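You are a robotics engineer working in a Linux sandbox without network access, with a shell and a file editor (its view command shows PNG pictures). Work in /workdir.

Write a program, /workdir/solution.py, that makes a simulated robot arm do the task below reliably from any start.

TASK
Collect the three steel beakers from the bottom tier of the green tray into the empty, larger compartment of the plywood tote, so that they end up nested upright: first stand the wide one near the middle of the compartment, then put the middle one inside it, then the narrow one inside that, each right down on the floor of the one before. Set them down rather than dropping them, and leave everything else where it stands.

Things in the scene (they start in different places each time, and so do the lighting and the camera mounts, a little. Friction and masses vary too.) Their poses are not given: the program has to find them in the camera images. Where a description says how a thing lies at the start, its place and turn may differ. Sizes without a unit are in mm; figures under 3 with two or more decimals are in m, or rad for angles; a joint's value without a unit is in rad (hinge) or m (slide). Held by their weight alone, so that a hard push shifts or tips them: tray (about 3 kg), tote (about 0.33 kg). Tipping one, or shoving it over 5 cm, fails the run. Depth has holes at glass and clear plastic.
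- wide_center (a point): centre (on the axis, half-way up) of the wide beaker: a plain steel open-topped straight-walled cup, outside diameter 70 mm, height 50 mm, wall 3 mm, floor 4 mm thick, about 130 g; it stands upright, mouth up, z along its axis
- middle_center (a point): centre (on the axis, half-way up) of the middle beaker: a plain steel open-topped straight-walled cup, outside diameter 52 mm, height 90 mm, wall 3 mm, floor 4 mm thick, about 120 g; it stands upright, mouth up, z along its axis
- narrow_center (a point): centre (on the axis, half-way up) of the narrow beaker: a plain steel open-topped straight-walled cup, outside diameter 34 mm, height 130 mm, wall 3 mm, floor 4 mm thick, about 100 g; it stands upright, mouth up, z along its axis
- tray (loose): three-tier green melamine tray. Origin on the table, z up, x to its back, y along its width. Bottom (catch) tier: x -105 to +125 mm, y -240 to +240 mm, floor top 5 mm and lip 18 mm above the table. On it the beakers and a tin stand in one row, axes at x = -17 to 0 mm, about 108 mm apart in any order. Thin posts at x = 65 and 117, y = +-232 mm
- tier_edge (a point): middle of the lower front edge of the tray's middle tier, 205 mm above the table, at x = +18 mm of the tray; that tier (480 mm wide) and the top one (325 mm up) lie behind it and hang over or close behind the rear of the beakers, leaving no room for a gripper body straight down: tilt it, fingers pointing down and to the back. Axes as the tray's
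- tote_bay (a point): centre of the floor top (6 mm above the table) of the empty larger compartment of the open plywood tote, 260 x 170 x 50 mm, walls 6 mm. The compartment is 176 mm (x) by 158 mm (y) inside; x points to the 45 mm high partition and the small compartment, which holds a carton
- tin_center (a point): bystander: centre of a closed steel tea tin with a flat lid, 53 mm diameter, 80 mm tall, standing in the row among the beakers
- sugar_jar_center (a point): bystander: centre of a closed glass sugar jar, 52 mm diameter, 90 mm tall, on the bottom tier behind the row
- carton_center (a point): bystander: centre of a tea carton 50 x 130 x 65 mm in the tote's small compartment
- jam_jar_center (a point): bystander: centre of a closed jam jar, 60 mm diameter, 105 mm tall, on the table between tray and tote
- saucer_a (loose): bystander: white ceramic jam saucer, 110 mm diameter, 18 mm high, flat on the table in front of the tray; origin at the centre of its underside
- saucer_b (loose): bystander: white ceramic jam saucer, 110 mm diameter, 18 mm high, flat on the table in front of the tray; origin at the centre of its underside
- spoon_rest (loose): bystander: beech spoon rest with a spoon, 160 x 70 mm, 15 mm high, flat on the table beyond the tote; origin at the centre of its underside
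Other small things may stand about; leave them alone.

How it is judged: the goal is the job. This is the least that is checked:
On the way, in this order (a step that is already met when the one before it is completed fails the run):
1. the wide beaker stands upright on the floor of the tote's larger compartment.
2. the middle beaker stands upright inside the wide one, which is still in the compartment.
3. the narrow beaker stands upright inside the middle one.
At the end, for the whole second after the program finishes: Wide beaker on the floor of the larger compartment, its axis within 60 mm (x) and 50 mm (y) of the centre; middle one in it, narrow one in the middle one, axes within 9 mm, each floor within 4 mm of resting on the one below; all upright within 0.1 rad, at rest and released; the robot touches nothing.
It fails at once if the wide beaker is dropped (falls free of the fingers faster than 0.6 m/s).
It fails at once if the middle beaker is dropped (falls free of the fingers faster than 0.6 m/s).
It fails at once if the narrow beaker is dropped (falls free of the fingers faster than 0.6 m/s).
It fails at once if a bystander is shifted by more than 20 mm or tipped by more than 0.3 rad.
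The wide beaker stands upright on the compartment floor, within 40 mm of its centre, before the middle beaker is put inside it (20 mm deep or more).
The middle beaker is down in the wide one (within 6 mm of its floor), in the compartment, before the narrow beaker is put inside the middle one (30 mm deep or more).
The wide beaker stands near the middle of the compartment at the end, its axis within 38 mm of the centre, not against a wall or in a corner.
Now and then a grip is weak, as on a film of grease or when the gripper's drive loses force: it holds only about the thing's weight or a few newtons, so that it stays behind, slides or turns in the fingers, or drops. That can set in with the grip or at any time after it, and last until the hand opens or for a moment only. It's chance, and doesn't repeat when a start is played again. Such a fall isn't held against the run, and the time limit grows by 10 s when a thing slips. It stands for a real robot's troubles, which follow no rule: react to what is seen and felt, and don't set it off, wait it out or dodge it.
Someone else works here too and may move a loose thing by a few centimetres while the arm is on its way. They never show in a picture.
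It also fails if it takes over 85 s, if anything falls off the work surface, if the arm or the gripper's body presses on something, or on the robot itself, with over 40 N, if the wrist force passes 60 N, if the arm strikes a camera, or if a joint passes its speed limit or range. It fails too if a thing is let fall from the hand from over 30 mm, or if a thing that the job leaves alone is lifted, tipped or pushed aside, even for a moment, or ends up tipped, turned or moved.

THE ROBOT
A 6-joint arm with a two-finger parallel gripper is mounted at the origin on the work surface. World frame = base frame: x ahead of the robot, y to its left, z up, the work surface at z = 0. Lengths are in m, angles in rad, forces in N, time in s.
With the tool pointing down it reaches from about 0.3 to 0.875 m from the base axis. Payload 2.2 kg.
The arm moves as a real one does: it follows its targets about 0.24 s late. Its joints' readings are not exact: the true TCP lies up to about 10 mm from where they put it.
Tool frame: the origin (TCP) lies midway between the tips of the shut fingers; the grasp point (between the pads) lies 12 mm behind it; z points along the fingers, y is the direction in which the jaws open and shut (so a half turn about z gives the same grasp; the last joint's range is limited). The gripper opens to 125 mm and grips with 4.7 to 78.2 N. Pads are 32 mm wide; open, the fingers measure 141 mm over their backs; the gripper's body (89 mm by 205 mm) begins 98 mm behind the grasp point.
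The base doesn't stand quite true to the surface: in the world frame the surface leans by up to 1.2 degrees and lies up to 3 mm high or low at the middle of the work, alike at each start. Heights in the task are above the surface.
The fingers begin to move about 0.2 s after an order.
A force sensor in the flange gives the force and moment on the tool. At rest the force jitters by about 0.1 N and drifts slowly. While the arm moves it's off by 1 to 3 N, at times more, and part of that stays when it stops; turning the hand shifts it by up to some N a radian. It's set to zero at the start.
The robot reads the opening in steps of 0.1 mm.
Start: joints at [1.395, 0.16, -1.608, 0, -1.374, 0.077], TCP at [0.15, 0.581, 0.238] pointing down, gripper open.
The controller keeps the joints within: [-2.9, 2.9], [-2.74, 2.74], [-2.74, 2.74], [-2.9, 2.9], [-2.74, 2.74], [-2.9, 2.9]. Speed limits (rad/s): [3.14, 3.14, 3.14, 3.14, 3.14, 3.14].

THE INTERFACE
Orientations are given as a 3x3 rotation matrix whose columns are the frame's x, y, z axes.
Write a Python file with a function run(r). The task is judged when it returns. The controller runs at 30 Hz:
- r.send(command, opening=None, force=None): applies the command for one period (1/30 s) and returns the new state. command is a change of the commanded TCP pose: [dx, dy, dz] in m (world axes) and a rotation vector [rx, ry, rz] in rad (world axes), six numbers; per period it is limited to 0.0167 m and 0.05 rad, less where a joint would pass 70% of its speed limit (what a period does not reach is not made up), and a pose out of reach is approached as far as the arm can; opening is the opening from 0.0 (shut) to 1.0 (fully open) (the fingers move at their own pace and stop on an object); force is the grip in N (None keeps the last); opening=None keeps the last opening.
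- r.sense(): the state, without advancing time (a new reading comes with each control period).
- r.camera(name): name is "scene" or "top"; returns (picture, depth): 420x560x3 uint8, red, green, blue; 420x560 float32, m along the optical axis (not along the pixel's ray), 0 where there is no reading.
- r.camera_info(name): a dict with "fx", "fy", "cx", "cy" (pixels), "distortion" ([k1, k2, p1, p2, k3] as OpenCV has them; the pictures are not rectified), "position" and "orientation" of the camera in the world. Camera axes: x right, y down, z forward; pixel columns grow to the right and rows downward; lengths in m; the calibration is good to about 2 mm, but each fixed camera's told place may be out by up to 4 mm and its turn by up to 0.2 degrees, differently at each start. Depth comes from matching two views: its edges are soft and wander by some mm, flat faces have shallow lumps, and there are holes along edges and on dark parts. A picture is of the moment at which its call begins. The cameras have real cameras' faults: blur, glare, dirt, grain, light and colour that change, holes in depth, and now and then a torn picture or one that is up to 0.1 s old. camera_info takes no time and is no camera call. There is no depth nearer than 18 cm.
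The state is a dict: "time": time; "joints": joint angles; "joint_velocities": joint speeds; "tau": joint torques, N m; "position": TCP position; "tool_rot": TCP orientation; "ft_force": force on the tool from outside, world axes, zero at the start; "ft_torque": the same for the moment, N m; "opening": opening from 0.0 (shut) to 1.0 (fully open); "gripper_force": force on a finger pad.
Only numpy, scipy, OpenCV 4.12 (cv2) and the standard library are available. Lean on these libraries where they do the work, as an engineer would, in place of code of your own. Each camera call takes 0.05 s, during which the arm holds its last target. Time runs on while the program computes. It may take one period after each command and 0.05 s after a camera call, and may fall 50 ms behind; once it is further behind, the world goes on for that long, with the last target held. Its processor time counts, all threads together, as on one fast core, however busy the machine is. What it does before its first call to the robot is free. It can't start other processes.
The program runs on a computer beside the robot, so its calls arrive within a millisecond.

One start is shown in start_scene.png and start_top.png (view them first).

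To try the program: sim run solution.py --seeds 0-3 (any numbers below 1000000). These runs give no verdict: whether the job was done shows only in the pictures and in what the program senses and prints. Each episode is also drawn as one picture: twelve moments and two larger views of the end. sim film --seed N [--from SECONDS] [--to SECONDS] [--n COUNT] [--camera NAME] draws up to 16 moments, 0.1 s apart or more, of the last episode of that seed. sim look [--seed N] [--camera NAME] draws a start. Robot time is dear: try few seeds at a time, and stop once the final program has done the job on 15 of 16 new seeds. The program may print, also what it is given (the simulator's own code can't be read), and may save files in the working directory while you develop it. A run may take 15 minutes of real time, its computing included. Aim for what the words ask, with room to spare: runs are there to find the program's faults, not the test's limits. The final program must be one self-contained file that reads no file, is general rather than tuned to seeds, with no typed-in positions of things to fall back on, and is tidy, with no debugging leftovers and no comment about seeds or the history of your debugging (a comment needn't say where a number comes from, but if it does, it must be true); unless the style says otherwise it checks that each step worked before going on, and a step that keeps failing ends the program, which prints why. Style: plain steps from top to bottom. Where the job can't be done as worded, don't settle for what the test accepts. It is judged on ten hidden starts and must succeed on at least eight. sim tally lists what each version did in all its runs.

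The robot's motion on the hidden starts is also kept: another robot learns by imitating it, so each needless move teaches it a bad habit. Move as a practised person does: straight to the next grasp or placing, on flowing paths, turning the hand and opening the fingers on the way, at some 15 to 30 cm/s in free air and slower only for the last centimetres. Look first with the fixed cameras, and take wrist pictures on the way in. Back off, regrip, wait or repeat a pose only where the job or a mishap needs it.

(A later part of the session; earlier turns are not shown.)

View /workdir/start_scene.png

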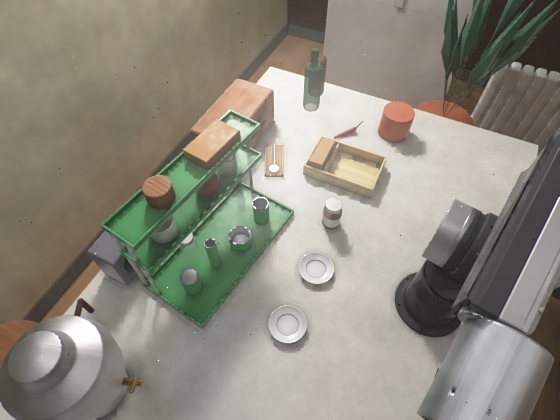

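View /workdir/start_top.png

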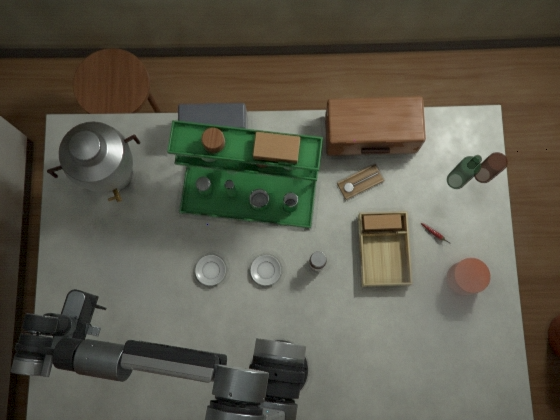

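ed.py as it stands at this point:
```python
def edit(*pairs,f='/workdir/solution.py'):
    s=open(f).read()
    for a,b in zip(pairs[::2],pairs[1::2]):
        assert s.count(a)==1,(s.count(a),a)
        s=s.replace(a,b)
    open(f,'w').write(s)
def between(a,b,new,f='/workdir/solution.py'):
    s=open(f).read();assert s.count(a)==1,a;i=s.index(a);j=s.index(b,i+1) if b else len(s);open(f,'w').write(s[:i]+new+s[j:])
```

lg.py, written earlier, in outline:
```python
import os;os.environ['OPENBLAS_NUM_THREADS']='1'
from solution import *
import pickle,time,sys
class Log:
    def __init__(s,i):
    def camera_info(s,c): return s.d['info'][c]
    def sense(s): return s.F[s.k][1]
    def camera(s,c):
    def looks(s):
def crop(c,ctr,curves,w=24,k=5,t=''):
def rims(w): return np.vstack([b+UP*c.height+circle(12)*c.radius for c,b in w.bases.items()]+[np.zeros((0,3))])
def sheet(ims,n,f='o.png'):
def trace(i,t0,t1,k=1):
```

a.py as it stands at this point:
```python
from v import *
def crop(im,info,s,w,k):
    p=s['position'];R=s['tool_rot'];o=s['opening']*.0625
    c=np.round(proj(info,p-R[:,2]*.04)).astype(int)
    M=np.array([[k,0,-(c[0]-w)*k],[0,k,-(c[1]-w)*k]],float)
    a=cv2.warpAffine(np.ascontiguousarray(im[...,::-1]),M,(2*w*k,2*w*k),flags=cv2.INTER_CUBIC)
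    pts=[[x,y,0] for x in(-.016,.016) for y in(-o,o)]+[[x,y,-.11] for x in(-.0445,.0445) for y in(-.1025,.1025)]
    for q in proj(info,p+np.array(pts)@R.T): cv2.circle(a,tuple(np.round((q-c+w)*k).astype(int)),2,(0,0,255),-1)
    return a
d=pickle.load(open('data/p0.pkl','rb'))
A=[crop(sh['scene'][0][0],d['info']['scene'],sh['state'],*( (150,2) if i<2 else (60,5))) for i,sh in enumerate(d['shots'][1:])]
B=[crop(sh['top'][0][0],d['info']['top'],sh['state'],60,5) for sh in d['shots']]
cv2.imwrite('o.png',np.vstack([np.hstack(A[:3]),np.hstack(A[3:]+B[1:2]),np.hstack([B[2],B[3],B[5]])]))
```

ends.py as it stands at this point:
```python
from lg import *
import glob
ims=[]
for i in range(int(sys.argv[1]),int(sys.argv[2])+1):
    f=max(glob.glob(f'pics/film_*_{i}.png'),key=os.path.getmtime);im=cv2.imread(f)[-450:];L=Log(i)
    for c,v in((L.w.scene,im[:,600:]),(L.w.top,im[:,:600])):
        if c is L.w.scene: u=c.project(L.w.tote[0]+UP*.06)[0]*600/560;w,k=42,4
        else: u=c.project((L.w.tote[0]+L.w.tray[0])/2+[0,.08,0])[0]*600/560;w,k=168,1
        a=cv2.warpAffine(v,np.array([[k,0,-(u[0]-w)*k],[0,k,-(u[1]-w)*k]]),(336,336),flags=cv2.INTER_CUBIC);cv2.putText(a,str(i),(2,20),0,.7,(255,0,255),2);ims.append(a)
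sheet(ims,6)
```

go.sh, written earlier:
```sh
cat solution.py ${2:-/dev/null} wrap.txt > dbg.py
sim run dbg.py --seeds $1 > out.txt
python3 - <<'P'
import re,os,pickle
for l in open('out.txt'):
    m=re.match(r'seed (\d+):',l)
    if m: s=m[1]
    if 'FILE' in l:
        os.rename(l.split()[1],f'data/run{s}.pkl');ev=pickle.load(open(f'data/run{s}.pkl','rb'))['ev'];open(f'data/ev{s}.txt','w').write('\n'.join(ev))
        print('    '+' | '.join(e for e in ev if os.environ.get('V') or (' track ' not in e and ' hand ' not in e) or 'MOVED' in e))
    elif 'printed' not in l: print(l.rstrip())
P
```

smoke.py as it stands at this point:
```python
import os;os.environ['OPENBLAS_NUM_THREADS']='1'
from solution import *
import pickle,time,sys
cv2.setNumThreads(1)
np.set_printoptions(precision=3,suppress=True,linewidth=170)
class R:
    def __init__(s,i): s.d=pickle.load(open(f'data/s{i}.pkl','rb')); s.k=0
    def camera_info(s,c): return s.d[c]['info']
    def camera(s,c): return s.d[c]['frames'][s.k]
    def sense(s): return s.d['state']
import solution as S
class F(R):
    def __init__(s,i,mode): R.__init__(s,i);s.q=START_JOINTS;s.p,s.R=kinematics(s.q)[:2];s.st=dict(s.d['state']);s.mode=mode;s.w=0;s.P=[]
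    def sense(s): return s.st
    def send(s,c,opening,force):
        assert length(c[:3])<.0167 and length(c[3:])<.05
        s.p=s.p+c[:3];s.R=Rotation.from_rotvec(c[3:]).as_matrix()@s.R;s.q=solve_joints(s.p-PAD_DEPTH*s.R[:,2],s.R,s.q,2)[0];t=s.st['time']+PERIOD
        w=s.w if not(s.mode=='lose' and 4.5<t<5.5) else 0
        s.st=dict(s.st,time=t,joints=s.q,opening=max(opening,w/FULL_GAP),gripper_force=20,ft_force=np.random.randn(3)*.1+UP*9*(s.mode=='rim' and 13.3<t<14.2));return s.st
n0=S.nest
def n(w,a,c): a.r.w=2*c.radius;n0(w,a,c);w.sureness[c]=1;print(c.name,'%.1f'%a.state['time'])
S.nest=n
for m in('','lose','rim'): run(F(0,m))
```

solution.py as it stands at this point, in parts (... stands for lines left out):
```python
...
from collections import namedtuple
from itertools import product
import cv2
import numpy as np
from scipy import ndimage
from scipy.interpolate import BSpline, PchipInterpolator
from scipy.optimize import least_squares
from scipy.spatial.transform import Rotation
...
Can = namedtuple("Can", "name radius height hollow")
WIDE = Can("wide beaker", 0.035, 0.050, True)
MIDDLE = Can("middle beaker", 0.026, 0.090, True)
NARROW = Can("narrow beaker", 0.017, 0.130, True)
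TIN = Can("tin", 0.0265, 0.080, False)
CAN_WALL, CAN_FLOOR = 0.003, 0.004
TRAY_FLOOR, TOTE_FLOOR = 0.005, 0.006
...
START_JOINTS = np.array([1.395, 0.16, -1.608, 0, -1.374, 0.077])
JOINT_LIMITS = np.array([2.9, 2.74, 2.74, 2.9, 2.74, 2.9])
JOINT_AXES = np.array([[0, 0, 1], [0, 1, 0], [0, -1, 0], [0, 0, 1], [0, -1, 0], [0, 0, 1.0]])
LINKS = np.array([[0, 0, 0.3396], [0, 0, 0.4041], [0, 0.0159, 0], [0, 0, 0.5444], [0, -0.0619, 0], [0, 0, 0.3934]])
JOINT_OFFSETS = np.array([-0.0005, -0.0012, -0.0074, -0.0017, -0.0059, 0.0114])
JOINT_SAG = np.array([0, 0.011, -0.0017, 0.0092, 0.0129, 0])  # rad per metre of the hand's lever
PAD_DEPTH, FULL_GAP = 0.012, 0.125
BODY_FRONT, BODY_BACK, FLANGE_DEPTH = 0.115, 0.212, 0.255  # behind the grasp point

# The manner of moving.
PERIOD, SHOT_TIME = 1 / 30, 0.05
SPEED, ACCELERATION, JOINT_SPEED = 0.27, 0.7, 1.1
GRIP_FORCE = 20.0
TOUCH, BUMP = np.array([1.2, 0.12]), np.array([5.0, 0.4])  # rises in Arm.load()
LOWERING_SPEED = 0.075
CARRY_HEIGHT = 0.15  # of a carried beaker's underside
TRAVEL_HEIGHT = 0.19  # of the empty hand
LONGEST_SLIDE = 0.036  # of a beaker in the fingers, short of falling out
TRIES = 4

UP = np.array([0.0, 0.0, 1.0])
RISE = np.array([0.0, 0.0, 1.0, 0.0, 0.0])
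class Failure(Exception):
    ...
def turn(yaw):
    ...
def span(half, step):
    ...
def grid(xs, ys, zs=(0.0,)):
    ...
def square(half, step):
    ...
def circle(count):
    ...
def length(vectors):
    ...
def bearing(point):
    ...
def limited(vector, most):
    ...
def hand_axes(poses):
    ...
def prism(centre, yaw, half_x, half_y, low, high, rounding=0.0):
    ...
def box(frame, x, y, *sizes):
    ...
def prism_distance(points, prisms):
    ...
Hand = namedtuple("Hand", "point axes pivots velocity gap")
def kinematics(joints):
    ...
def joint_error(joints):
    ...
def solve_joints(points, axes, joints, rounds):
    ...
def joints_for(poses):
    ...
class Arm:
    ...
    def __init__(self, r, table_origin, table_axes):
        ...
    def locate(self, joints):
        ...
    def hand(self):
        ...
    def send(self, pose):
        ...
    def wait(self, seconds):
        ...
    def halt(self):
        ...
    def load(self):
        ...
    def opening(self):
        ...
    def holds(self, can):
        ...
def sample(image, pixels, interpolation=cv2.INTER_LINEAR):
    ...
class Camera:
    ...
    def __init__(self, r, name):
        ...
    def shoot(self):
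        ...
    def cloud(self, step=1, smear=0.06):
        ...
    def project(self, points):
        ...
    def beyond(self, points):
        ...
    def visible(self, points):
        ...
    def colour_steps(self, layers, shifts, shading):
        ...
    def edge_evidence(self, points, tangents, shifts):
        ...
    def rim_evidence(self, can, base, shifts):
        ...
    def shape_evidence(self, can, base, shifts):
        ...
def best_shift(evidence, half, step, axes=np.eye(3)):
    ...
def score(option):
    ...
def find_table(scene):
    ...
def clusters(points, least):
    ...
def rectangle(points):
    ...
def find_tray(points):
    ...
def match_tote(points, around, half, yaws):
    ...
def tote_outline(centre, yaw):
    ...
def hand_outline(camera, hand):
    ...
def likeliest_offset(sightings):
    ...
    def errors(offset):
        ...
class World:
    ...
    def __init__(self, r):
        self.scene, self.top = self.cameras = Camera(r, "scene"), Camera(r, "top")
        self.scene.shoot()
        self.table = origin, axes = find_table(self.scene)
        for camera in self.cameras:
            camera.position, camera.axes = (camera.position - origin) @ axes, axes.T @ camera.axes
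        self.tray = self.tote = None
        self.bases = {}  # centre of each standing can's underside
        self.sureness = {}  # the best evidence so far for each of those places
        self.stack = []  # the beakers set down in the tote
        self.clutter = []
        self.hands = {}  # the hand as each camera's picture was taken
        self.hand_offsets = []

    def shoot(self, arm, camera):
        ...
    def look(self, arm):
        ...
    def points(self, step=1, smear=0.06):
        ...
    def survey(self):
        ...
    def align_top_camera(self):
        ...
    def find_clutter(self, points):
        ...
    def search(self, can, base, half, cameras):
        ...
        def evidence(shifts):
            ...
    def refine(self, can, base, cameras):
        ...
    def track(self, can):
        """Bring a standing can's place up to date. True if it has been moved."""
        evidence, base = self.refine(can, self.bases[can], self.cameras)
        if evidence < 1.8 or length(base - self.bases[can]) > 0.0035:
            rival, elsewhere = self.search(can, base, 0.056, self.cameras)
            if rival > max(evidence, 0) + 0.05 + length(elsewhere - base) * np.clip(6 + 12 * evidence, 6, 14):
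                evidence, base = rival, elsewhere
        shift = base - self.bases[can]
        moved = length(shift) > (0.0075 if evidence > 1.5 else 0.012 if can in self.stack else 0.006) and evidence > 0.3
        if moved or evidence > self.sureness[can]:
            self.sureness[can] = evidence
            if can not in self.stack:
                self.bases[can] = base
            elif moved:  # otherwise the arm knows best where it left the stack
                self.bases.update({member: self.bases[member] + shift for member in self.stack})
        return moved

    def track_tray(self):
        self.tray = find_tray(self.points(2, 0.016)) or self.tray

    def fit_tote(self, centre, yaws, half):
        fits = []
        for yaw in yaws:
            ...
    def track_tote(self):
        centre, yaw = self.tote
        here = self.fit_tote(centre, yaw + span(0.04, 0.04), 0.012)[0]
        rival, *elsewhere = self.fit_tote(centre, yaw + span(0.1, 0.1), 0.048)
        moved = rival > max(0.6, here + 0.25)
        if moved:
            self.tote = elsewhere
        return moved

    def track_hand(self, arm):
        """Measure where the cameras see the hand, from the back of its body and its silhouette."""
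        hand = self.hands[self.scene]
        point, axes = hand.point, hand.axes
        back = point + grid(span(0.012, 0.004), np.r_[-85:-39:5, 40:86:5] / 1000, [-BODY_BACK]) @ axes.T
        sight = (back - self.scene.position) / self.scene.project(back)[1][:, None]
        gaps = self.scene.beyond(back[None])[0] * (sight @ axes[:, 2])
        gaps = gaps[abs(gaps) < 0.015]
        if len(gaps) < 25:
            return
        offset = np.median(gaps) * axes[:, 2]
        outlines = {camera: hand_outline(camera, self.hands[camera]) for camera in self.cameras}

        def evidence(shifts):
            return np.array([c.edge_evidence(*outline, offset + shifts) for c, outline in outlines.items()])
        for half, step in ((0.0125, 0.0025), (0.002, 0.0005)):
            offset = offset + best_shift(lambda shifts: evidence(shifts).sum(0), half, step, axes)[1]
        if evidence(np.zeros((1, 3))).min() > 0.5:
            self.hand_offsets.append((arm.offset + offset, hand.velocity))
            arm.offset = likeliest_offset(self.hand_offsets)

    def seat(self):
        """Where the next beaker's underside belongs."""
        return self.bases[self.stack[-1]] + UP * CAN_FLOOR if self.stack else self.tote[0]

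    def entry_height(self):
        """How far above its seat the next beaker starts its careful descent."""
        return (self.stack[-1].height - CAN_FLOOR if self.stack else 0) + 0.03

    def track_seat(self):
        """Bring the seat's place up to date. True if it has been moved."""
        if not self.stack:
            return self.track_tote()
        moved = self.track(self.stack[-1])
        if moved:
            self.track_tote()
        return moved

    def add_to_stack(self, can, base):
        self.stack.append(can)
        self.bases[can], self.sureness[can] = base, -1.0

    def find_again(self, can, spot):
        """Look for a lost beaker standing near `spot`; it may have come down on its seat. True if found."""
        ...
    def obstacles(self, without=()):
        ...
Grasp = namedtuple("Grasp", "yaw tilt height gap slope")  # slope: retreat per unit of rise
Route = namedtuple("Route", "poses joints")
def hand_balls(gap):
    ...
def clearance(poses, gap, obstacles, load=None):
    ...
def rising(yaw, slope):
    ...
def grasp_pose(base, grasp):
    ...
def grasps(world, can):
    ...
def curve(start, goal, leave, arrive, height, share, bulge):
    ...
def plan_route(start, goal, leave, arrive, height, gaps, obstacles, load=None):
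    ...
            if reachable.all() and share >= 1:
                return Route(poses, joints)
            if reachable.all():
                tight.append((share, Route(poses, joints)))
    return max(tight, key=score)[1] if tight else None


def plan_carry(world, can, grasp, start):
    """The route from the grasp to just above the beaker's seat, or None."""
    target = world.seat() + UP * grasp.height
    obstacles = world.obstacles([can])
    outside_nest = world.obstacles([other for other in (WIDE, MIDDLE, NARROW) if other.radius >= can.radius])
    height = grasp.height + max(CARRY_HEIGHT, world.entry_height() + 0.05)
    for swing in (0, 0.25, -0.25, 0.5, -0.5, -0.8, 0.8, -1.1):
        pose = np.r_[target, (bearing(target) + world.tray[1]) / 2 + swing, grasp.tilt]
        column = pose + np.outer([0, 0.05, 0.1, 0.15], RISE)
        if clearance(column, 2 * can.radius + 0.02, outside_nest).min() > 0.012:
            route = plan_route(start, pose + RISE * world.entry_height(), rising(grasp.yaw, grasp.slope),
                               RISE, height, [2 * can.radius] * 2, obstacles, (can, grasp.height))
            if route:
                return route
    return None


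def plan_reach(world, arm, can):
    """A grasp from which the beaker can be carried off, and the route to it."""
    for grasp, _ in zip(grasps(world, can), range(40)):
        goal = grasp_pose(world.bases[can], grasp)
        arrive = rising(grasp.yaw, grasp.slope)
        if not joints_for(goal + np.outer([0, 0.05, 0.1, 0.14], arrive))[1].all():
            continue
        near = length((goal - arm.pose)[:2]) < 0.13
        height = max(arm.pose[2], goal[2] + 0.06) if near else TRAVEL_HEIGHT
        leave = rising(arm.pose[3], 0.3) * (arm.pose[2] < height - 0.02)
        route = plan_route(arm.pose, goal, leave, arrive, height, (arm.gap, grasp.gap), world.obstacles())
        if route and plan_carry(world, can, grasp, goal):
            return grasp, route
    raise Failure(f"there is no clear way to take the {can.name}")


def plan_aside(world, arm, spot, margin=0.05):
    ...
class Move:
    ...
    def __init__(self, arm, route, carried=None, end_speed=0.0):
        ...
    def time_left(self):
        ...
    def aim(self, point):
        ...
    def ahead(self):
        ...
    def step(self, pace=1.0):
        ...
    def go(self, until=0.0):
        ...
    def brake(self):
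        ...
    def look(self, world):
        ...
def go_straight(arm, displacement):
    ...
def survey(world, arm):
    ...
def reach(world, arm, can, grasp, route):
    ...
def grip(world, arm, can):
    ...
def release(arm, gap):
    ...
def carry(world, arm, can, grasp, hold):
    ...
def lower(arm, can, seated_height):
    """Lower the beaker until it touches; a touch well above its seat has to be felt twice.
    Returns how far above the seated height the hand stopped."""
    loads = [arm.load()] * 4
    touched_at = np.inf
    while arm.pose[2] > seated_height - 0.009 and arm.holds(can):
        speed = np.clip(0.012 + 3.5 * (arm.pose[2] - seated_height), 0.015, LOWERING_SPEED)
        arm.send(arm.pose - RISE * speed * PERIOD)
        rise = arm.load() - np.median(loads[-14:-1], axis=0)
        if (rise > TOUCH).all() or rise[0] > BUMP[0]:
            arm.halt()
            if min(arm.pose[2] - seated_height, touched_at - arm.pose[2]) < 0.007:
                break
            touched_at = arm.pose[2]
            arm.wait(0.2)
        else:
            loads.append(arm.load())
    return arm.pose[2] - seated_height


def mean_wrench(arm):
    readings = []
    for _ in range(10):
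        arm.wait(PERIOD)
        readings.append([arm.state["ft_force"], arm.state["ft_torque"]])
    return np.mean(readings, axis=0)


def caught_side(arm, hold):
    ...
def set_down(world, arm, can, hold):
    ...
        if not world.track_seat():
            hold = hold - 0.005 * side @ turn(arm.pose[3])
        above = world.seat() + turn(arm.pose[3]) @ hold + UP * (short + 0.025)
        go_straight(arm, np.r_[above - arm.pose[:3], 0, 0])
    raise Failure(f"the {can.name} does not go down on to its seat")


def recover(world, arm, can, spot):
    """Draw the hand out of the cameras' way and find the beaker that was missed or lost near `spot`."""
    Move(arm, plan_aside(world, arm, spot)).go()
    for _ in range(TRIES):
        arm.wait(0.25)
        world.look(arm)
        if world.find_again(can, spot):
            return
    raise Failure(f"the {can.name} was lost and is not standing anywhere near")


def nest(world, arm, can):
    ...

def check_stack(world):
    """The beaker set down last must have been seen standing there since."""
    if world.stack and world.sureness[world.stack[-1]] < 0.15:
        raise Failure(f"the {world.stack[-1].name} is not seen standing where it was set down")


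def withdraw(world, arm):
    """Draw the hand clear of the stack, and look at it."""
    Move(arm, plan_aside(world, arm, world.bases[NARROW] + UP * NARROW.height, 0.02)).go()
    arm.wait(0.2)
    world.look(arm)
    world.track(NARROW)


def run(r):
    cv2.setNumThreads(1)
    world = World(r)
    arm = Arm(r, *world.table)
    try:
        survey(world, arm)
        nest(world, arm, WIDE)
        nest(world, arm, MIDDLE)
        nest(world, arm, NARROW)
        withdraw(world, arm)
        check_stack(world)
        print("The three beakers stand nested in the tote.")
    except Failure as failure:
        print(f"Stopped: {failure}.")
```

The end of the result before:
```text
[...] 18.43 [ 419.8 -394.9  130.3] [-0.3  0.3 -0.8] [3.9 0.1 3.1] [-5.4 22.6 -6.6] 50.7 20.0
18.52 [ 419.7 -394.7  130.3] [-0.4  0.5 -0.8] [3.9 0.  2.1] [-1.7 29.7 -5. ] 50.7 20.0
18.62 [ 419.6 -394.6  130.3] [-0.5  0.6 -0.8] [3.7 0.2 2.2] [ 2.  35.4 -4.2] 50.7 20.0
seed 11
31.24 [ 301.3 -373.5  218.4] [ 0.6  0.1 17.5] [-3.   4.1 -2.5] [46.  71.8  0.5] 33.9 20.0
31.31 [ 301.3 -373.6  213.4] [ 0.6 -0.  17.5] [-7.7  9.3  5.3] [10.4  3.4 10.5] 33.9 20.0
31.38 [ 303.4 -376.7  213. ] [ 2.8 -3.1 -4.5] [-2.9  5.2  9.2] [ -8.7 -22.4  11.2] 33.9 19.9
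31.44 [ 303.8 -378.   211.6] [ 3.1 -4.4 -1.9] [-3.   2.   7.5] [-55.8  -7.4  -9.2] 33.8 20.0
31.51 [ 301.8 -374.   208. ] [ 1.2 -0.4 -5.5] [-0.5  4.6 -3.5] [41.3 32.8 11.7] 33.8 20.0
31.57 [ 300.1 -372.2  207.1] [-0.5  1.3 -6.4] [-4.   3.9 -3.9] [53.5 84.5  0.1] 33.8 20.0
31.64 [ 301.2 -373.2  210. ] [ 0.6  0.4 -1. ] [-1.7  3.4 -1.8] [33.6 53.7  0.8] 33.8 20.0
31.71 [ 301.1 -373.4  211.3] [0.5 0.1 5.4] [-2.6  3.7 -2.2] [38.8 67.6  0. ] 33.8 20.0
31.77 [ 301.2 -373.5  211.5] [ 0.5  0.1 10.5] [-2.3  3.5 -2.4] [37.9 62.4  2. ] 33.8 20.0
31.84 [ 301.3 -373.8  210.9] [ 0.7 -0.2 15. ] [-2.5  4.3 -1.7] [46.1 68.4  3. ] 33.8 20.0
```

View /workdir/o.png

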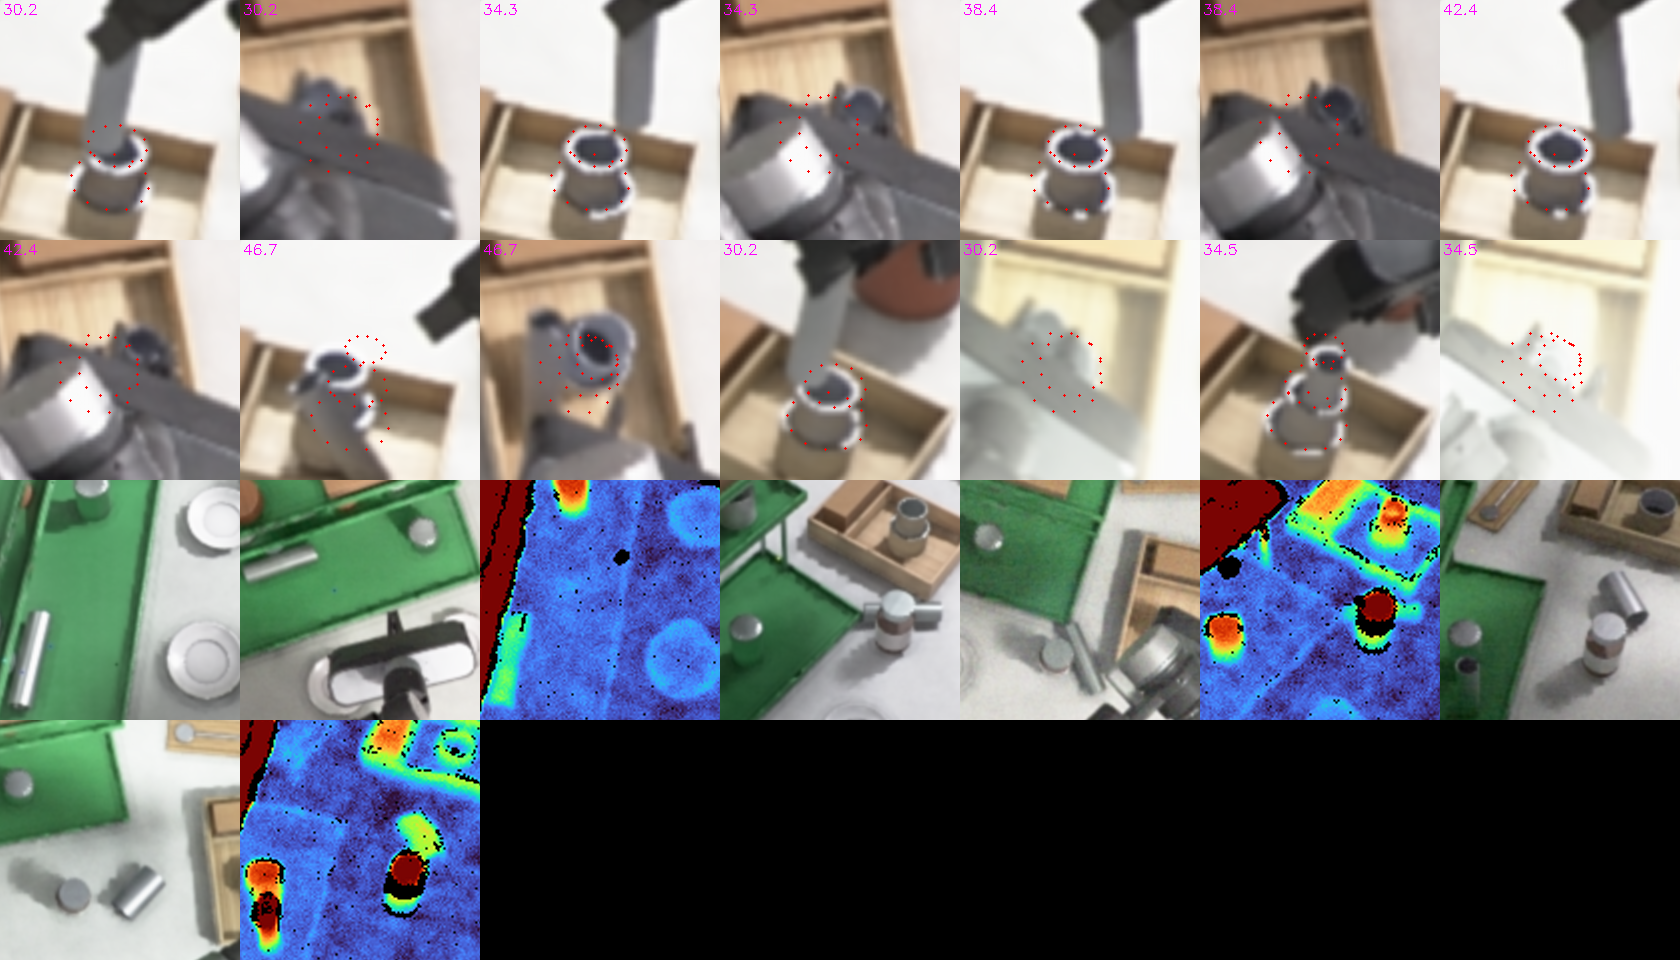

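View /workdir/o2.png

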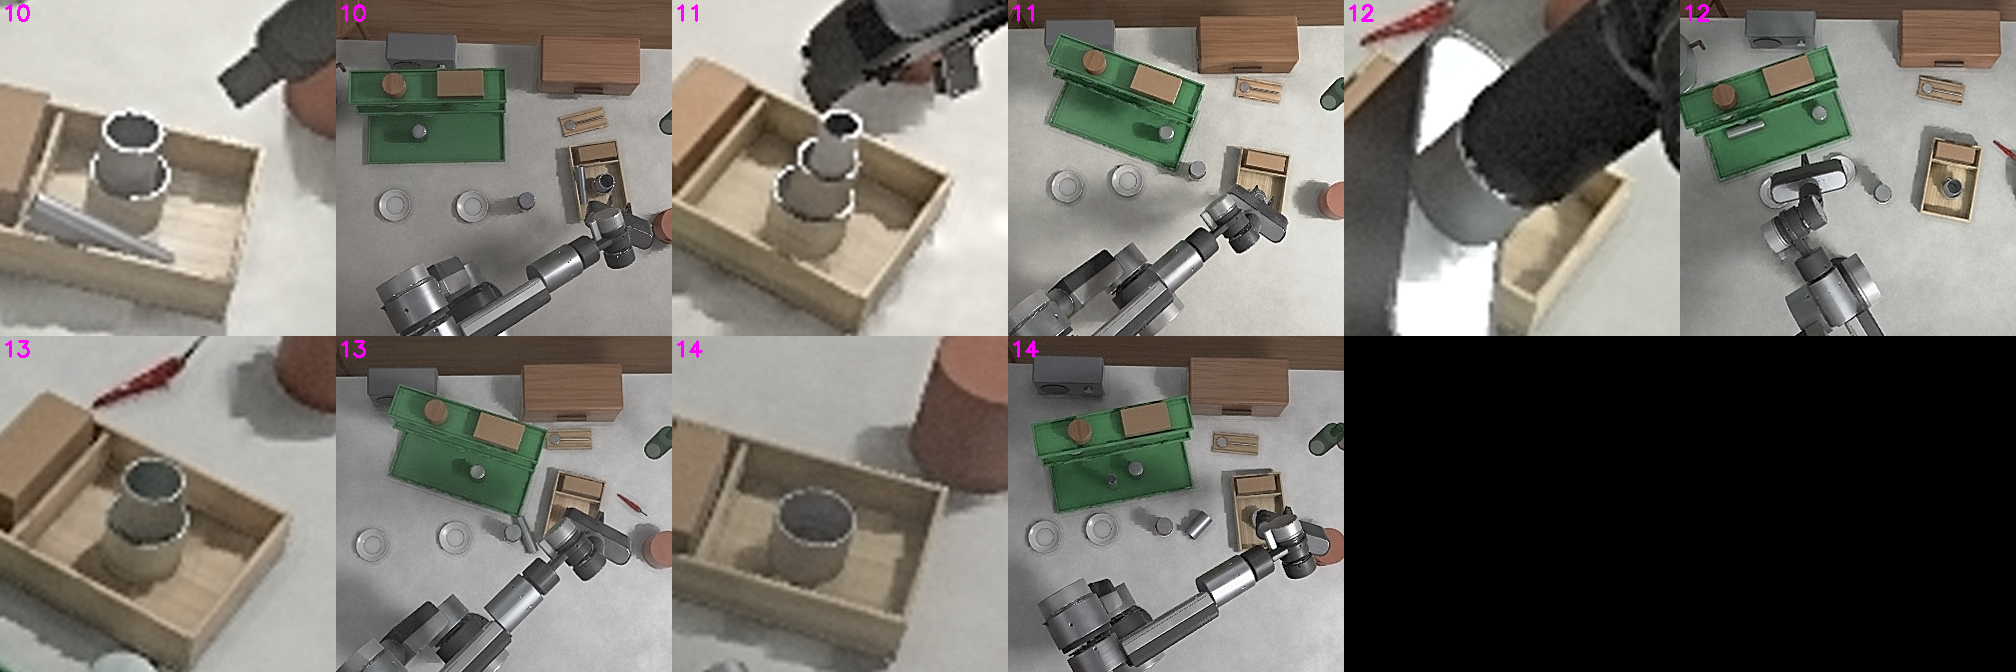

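```bash
cd /workdir; python3 - <<'E'
from ed import *
edit('''    def seat(self):''','''    def swing(self, can, hold):
        """The angle by which the held beaker's foot has swung forward about the pads; 0 if it can't be made out."""
        hand = self.hands[self.scene]
        forward = np.cross(UP, hand.axes[:, 1])
        angles = span(0.5, 0.01)
        downs = np.outer(np.sin(angles), forward) - np.outer(np.cos(angles), UP)
        axis = hand.point - hold[0] * forward + downs[:, None] * np.linspace(0.5, 1, 12)[:, None] * hold[2]
        side = np.cross(downs, hand.point - self.scene.position)
        side = (side / length(side)[:, None])[:, None]
        front = np.cross(downs[:, None], side)
        edges = [np.hstack([axis + side * out, axis - side * out]) for out in can.radius + np.array([-0.002, 0.002])]
        steps, visible = self.scene.colour_steps(np.reshape(edges, (2, -1, 3)), np.zeros((1, 3)), 0.5)
        evidence = (visible * (5 * length(steps[0]) - 1)).reshape(len(angles), -1).mean(1)
        wall = np.hstack([axis + can.radius * (np.cos(a) * front + np.sin(a) * side) for a in (-0.6, 0, 0.6)])
        evidence += 2 * (abs(self.scene.beyond(wall)) < 0.012).mean(1) - 1
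        return angles[evidence.argmax()] if evidence.max() > 0.7 else 0.0

    def seat(self):''',"        return angles[evidence.argmax()] if","        self.dbg=(angles[evidence.argmax()],evidence.max(),evidence[50])\n        return angles[evidence.argmax()] if")
E
cat > d.py <<'E'
from lg import *
for i in range(12):
    L=Log(i);w=L.w;o=[]
    for t in L.looks():
        h=w.hands[w.scene]
        for can in(MIDDLE,NARROW):
            if abs(h.gap-2*can.radius)<.003 and h.point[2]>.14 and can not in w.bases: w.swing(can,np.array([0,0,can.height-.018]));o.append('%s %.1f: %+.2f %.1f %.1f'%(can.name[0],t,*w.dbg))
    print(i,' | '.join(o))
E
python3 d.py; sed -i '/self.dbg=/d' solution.py
```

```text
0 m 13.1: +0.01 1.6 1.6 | m 13.6: +0.02 1.3 1.2 | m 14.1: -0.01 1.3 1.2 | n 22.6: +0.01 1.6 1.5 | n 23.1: +0.09 0.1 -1.0 | n 23.6: +0.00 1.3 1.3
1 m 14.9: +0.07 -0.7 -1.0 | m 15.4: +0.00 1.1 1.1 | m 15.9: +0.03 1.2 0.8 | n 22.3: +0.00 -0.2 -0.2 | n 22.8: -0.01 1.4 1.4 | n 23.3: +0.01 1.3 1.3
2 m 15.3: +0.07 1.8 1.4 | m 15.8: -0.03 0.6 0.5 | m 16.3: +0.01 2.0 2.0 | n 23.7: +0.01 2.4 2.2 | n 24.2: +0.02 1.3 1.1 | n 24.7: +0.00 1.6 1.6
3 m 19.9: +0.06 0.7 0.5 | m 20.4: +0.07 1.1 0.5 | m 20.9: +0.07 2.0 1.2 | n 29.6: +0.00 1.4 1.4 | n 30.1: +0.08 0.2 -1.0 | n 30.6: +0.03 1.8 1.4
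4 m 14.2: +0.03 0.9 0.7 | m 14.7: -0.02 1.2 0.9 | m 15.2: +0.05 1.9 1.7 | n 21.8: +0.02 0.9 0.7 | n 22.3: +0.01 1.9 1.8 | n 22.8: +0.02 1.9 1.8
5 m 14.1: +0.01 1.5 1.3 | m 14.6: +0.01 1.4 1.4 | m 15.1: +0.05 1.5 1.1 | n 24.0: +0.02 1.8 1.6 | n 24.5: +0.03 1.7 1.2 | n 25.0: +0.03 1.8 1.2
6 m 16.0: +0.04 0.7 0.4 | m 16.5: +0.02 1.5 1.4 | m 17.0: +0.04 2.3 1.8 | n 23.8: -0.01 1.7 1.6 | n 24.3: +0.03 1.2 1.0 | n 24.8: +0.00 2.0 2.0
7 m 15.5: +0.01 0.7 0.6 | m 16.0: -0.05 0.7 -0.0 | m 16.5: -0.03 1.4 1.3 | n 24.2: +0.00 2.7 2.7 | n 24.7: -0.01 1.4 1.4 | n 25.2: +0.01 1.8 1.8
8 m 16.1: -0.01 1.8 1.8 | m 16.6: -0.01 2.0 1.9 | m 17.1: +0.03 1.6 1.5 | n 25.6: +0.00 2.0 2.0 | n 26.1: -0.01 1.3 1.3 | n 26.6: +0.01 1.4 1.3
9 m 15.3: -0.03 1.9 1.6 | m 15.8: +0.02 1.6 1.3 | m 16.3: +0.01 2.0 2.0 | n 25.2: +0.01 2.0 1.9 | n 25.7: +0.03 0.7 0.7 | n 26.2: -0.01 2.3 2.1
10 m 14.6: +0.01 2.1 1.8 | m 15.1: +0.04 2.7 2.3 | m 15.6: +0.03 2.0 1.8 | m 19.5: -0.02 1.4 1.2 | n 29.2: +0.00 2.2 2.2 | n 29.7: +0.01 1.8 1.7 | n 30.2: +0.01 1.6 1.6 | n 34.3: -0.18 1.8 -1.1 | n 38.4: -0.28 2.1 -1.8 | n 42.4: -0.36 2.4 -1.5
11 m 14.4: +0.06 0.9 0.3 | m 14.9: +0.11 1.3 0.2 | m 15.4: +0.15 1.4 0.3 | m 19.3: +0.14 1.0 -0.1 | n 29.2: +0.05 2.2 1.5 | n 29.7: +0.08 1.6 0.4 | n 30.2: +0.07 1.9 0.3
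```

```bash
cd /workdir; python3 - <<'E'
from ed import *
between('def mean_wrench','def recover','''def realign(world, arm, can, hold):
    """Look at the held beaker and its seat from a little higher, and bring the one upright over the other."""
    hover = world.seat()[2] + hold[2] + world.entry_height() + 0.01
    go_straight(arm, max(hover - arm.pose[2], 0.01) * RISE)
    arm.wait(0.3)
    world.look(arm)
    world.track_seat(afresh=True)
    swing = world.swing(can, hold)
    for righted in np.linspace(swing, 0, 4):
        foot = hold - [hold[2] * (swing - righted), 0, 0]
        goal = np.r_[(world.seat() + turn(arm.pose[3]) @ foot)[:2], arm.pose[2:4], arm.pose[4] - righted]
        if can_descend(world, can, goal, world.seat()[2] + hold[2]):
            break
    go_straight(arm, goal - arm.pose)


def set_down(world, arm, can, hold):
    """Seat the beaker by touch, realigning it if it leans or catches on a rim, and let go. False if it is lost."""
    if world.stack and abs(world.swing(can, hold)) * hold[2] > 0.008:
        realign(world, arm, can, hold)
    for sideways in (0, 0, 0.004, -0.004, 0):
        short = lower(arm, can, world.seat()[2] + hold[2])
        if not arm.holds(can):
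            return False
        if short is not None and short < LONGEST_SLIDE:
            base = release(arm, 2 * can.radius + 0.02) - turn(arm.pose[3]) @ hold
            world.add_to_stack(can, np.r_[base[:2], world.seat()[2]])
            return True
        print(f"The {can.name} did not come down on its seat; realigning it.")
        realign(world, arm, can, hold + [0, sideways, 0])
    raise Failure(f"the {can.name} does not go down on to its seat")


''')
edit('''< 0.007:
                break
''','''< 0.007:
                return arm.pose[2] - seated_height
''','''            loads.append(arm.load())
    return arm.pose[2] - seated_height''','''            loads.append(arm.load())
    return None''','the hand stopped."""','the hand stopped, or None if it felt nothing."""','seated_height - 0.009 and','seated_height - 0.012 and',
'BODY_FRONT, BODY_BACK, FLANGE_DEPTH = 0.115, 0.212, 0.255 ','BODY_FRONT, BODY_BACK = 0.115, 0.212 ','GRIP_FORCE = 20.0','GRIP_FORCE = 32.0','LOWERING_SPEED = 0.075','LOWERING_SPEED = 0.07')
between('def plan_carry','def plan_reach','''def can_descend(world, can, pose, height):
    """Whether the hand can go straight down to `height` at `pose`, and open there."""
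    column = pose + np.outer(height - pose[2] + np.array([0, 0.04, 0.08, 0.12]), RISE)
    room = clearance(column, 2 * can.radius + 0.02, world.obstacles(world.stack + [can]))
    return room.min() > 0.012 and joints_for(column)[1].all()


def plan_carry(world, can, grasp, start):
    """The route from the grasp to just above the beaker's seat, or None."""
    target = world.seat() + UP * grasp.height
    height = grasp.height + max(CARRY_HEIGHT, world.entry_height() + 0.05)
    for veer in (0, 0.25, -0.25, 0.5, -0.5, -0.8, 0.8, -1.1):
        goal = np.r_[target + UP * world.entry_height(), (bearing(target) + world.tray[1]) / 2 + veer, grasp.tilt]
        if can_descend(world, can, goal, target[2]):
            route = plan_route(start, goal, rising(grasp.yaw, grasp.slope), RISE, height, [2 * can.radius] * 2,
                               world.obstacles([can]), (can, grasp.height))
            if route:
                return route
    return None


''')
between('        shift = base - self.bases[can]\n','    def track_tray','''        moved = evidence > 0.3 and length(base - self.bases[can]) > (0.0075 if evidence > 1.5 else 0.01)
        if moved or evidence > self.sureness[can]:
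            self.sureness[can] = evidence
            if can not in self.stack:
                self.bases[can] = base
            elif moved or evidence > 1.2:
                # The arm knows where it left the stack about as well as the cameras see it.
                self.left_at = None if moved else self.left_at
                shift = (base if self.left_at is None else (base + self.left_at) / 2) - self.bases[can]
                self.bases.update({member: self.bases[member] + shift for member in self.stack})
        return moved

''')
between('    def track_seat','    def add_to_stack','''    def track_seat(self, afresh=False):
        """Bring the seat's place up to date; `afresh` goes by the latest pictures alone."""
        if self.stack and afresh:
            self.left_at, self.sureness[self.stack[-1]] = None, 1.2
        if not self.stack or self.track(self.stack[-1]):
            self.track_tote()

''')
edit('''        moved = rival > max(0.6, here + 0.25)
        if moved:
            self.tote = elsewhere
        return moved
''','''        if rival > max(0.6, here + 0.25):
            self.tote = elsewhere
''','self.bases[can], self.sureness[can] = base, -1.0','self.bases[can], self.sureness[can], self.left_at = base, -1.0, base',
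'''set down in the tote
''','''set down in the tote
        self.left_at = None  # where the hand let go of the last of them
''','''    """The beaker set down last must have been seen standing there since."""
    if world.stack and world.sureness[world.stack[-1]] < 0.15:''','''    """Stop if all pictures since a beaker was set down show its place empty."""
    if world.stack and world.sureness[world.stack[-1]] < -0.2:''')
E
python3 smoke.py | grep -v '[0-9]$'; sed -i '/^_plan=/,/return _plan/d' injA.txt; python3 - <<'E'
from ed import *
between('_E={',None,'''_E={WIDE:[0,0,0],MIDDLE:[0,.009,0],NARROW:[-.011,0,0]}
def carry(w,a,can,g,h): return _carry(w,a,can,g,h+_E[can])
''',f='injA.txt')
E
sh go.sh 10-11 injA.txt; tail -qn1 data/ev1[01].txt; python3 ends.py 10 11
```

View /workdir/o.png

```text
No firm grip on the wide beaker; looking again.
No firm grip on the wide beaker; looking again.
No firm grip on the wide beaker; looking again.
No firm grip on the wide beaker; looking again.
Stopped: the wide beaker could not be moved in 4 tries.
No firm grip on the wide beaker; looking again.
No firm grip on the wide beaker; looking again.
No firm grip on the wide beaker; looking again.
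No firm grip on the wide beaker; looking again.
Stopped: the wide beaker could not be moved in 4 tries.
No firm grip on the wide beaker; looking again.
No firm grip on the wide beaker; looking again.
No firm grip on the wide beaker; looking again.
No firm grip on the wide beaker; looking again.
Stopped: the wide beaker could not be moved in 4 tries.
seed 10: ran (36.28 s, 0.53 s of it while the program computed)
  peaks (forces smoothed over 0.04 s; joint_speed as a share of its limit): {'wrist_N': 23.29, 'joint_speed': 0.3}
    The middle beaker did not come down on its seat; realigning it.
    The narrow beaker did not come down on its seat; realigning it.
    The three beakers stand nested in the tote.
    4.33 REACH True gap 96.0 F 0.0 | 4.69 GRIP True gap 69.1 F 32.0 | 7.79 CARRY True gap 69.1 F 32.0 | 8.76 LOWER 1.4 gap 69.1 F 32.0 | 12.66 REACH True gap 78.1 F 0.0 | 13.03 GRIP True gap 50.5 F 32.0 | 16.32 CARRY True gap 50.5 F 32.0 | 17.43 LOWER 44.8 gap 50.5 F 32.0 | 20.39 LOWER 1.4 gap 50.5 F 32.0 | 24.69 REACH True gap 60.0 F 0.0 | 25.06 GRIP True gap 33.3 F 32.0 | 28.99 CARRY True gap 33.3 F 32.0 | 30.09 LOWER 85.4 gap 33.3 F 32.0 | 33.66 LOWER 1.7 gap 33.3 F 32.0
seed 11: ran (34.49 s, 0.41 s of it while the program computed)
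  peaks (forces smoothed over 0.04 s; joint_speed as a share of its limit): {'wrist_N': 6.2, 'joint_speed': 0.37}
    The three beakers stand nested in the tote.
    3.99 REACH True gap 96.0 F 0.0 | 4.36 GRIP True gap 70.1 F 32.0 | 8.03 CARRY True gap 70.1 F 32.0 | 9.09 LOWER -0.3 gap 70.1 F 32.0 | 12.76 REACH True gap 78.1 F 0.0 | 13.12 GRIP True gap 51.7 F 32.0 | 16.23 CARRY True gap 51.7 F 32.0 | 19.16 LOWER 2.0 gap 51.7 F 32.0 | 23.43 REACH True gap 60.0 F 0.0 | 23.79 GRIP True gap 33.7 F 32.0 | 27.73 CARRY True gap 32.4 F 32.0 | 31.66 LOWER 2.3 gap 32.4 F 32.0
seed 10 drawn, picture: /workdir/pics/film_62_10.png
seed 11 drawn, picture: /workdir/pics/film_62_11.png
2 run
34.92 track narr* 1.2 [ 0.7 -1.9] 1.2 [ 0.7 -1.9] 33.19 track narr* 1.5 [-3.   4.2] 1.6 [-3.   6.1]
```

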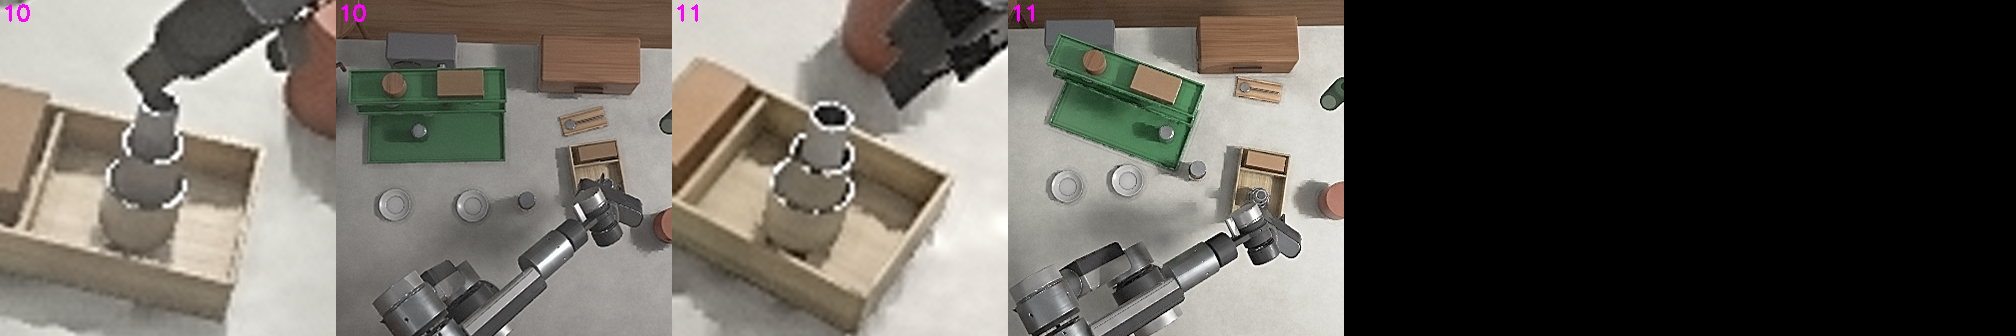

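```bash
cd /workdir; sed -i 's/gripper_force=20/gripper_force=32/; s/ft_force=np.*return/ft_force=UP*9*(s.p[2]<{70:.037,52:.079,34:.123}[round(s.w*1e3)] and s.p[1]<-.3));return/' smoke.py; grep hand data/ev11.txt data/ev10.txt -h
python3 - <<'E'
from ed import *
edit('if evidence(np.zeros((1, 3))).min() > 0.5:','if evidence(np.zeros((1, 3))).max() > 0.7:','TRIES = 4','TRIES = 6')
between('def withdraw','def run','''def withdraw_and_check(world, arm):
    """Draw the hand clear of the finished stack, and look at it."""
    Move(arm, plan_aside(world, arm, world.bases[NARROW] + UP * NARROW.height, 0.02)).go()
    arm.wait(0.2)
    world.look(arm)
    world.track_tote()
    if world.track(NARROW) or world.sureness[NARROW] < 0.3:
        raise Failure("the narrow beaker is not seen standing in the middle one")
    if length((world.bases[WIDE] - world.tote[0])[:2]) > 0.038:
        raise Failure("the stack does not stand near the middle of the compartment")


''')
edit('''        withdraw(world, arm)
        check_stack(world)
''','''        withdraw_and_check(world, arm)
''')
E
python3 -c "
from lg import *
for i in (11,10,1,4):
  L=Log(i);w=L.w;o=[]
  for t in L.looks():
    if 1<t and any(' hand ' in e and 0<float(e.split()[0])-t<.45 for e in L.d['ev']):
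        n=len(w.hand_offsets);w.track_hand(L.a);o.append('%s>%s'%(w.hand_offsets[-1][0]*1e3 if len(w.hand_offsets)>n else None,L.a.offset*1e3))
  print(i,*o)"; python3 smoke.py | grep -v '[0-9]$'
```

```text
2.46 hand [-3.3  1.7  2.5] > [-1.8  0.1  2.2]
2.96 hand [-2.9  3.   3.1] > [-1.9  1.   2.6]
3.46 hand [-2.3  3.8  2.7] > [-2.7  2.7  2.7]
3.89 hand None > [-2.7  2.7  2.7]
4.19 hand None > [-2.7  2.7  2.7]
11.72 hand None > [-2.7  2.7  2.7]
12.22 hand None > [-2.7  2.7  2.7]
12.69 hand [-3.4  4.1  2.8] > [-3.5  3.7  2.9]
12.96 hand [-5.7  3.   3.1] > [-3.9  3.6  2.9]
22.36 hand [-9.4 -4.3  1.2] > [-4.4  3.9  2.8]
22.86 hand [-4.5  5.6  2.1] > [-4.6  4.   2.7]
23.29 hand [-4.7  4.1  2.9] > [-4.6  4.1  2.7]
23.62 hand [-5.   4.2  3.5] > [-4.6  4.1  2.8]
2.79 hand [1.7 1.2 1.7] > [1.8 1.  1.6]
3.29 hand [0.5 2.2 2.2] > [1.3 1.3 1.9]
3.79 hand [2.4 2.9 1.7] > [1.  2.7 2. ]
4.26 hand [2.  2.7 4.5] > [1.8 2.4 2.1]
4.53 hand [2.1 2.9 2.4] > [1.8 2.6 2.2]
11.62 hand None > [1.8 2.6 2.2]
12.12 hand [1.9 4.1 3. ] > [1.6 2.7 2.4]
12.56 hand [1.8 3.2 3.1] > [1.7 2.8 2.4]
12.86 hand [1.7 4.3 2.2] > [1.7 3.1 2.4]
23.62 hand [1.9 2.  0.8] > [1.8 3.  2.2]
24.12 hand [1.9 2.  2.1] > [1.9 3.  2.2]
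24.56 hand [-0.4  1.9  2.2] > [1.7 2.9 2.1]
24.89 hand [2.9 2.5 6.2] > [1.8 2.9 2.2]
11 [-3.9  2.   2.4]>[-2.2  0.   2.1] [-2.8  2.5  2.9]>[-2.2  0.9  2.4] [-3.1  3.5  2.8]>[-2.9  2.3  2.5] [-5.2  4.7  2. ]>[-4.9  4.5  3. ] [-5.7  5.5  3.4]>[-5.4  5.   3.2] [-7.7 -4.3  2.9]>[-4.9  4.6  3. ] [-3.9  3.8  2.4]>[-4.6  4.3  2.8] [-4.3  3.8  3. ]>[-4.5  4.2  2.8] [-5.8  3.   3.3]>[-4.6  4.   2.8] [-9.6 -3.6  1.2]>[-4.8  4.1  2.7] [-4.6  5.6  2.2]>[-4.9  4.1  2.6] [-5.2  4.3  2.9]>[-4.9  4.1  2.6] [-5.2  4.3  4. ]>[-4.9  4.2  2.7]
10 [1.5 0.4 2.1]>[1.4 0.6 2. ] [0.4 2.1 2.5]>[1.1 0.9 2.3] [2.  2.9 2.4]>[0.9 2.2 2.4] [1.8 2.7 4.8]>[1.5 2.3 2.5] [1.8 3.4 3. ]>[1.4 2.7 2.7] [-0.2 -2.8  2.7]>[1.3 2.7 2.6] [1.3 3.6 3.1]>[1.2 2.8 2.7] [1.4 2.7 4. ]>[1.3 2.7 2.7] [1.9 3.8 3. ]>[1.4 2.9 2.8] [1.6 2.1 1.3]>[1.5 2.9 2.6] [1.7 2.  2.4]>[1.6 2.9 2.6] [-0.4  0.9  3.3]>[1.5 2.7 2.5] [2.7 3.5 6.5]>[1.6 2.8 2.6]
1 [-4.6  5.7 -1.8]>[-2.3  3.3 -2.1] [-0.8  1.4 -0.8]>[-0.1  0.9 -2. ] [ 1.  -1.1  1.3]>[ 2.3 -1.5 -2.7] [ 0.4  3.2 -1.4]>[ 1.1 -0.6 -1.8] [-1.4  2.6 -2. ]>[ 0.3 -0.  -1.6] [-0.7  3.  -1.4]>[-0.2  1.  -1.6] [-3.5 -9.  -1.2]>[-0.9  1.3 -1.3] [-3.6 -5.7 -3.3]>[-1.3  1.4 -1.5] [ 1.3  3.3 -0.9]>[-1.2  1.8 -1.3]
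4 [-1.2  5.1  1.1]>[0.3 2.2 0.8] [-1.5  3.7  1.1]>[-0.5  3.1  0.7] [0.2 3.8 0.2]>[-0.5  3.4  0.9] [-3.3 -3.3 -0.1]>[-0.7  3.5  0.7] [ -4.7 -11.6  -1.7]>[-0.4  3.1  0. ] [-4.4  1.   8.5]>[-0.3  2.8  0.1] [-0.9  0.6  0.6]>[-0.3  2.8  0.2] [-1.8  2.5  1.3]>[-0.6  2.9  0.5] [-5.9  1.   8.9]>[-0.6  3.2  0.6]
The three beakers stand nested in the tote.
The wide beaker slipped from the fingers; looking for it.
The three beakers stand nested in the tote.
The three beakers stand nested in the tote.
```

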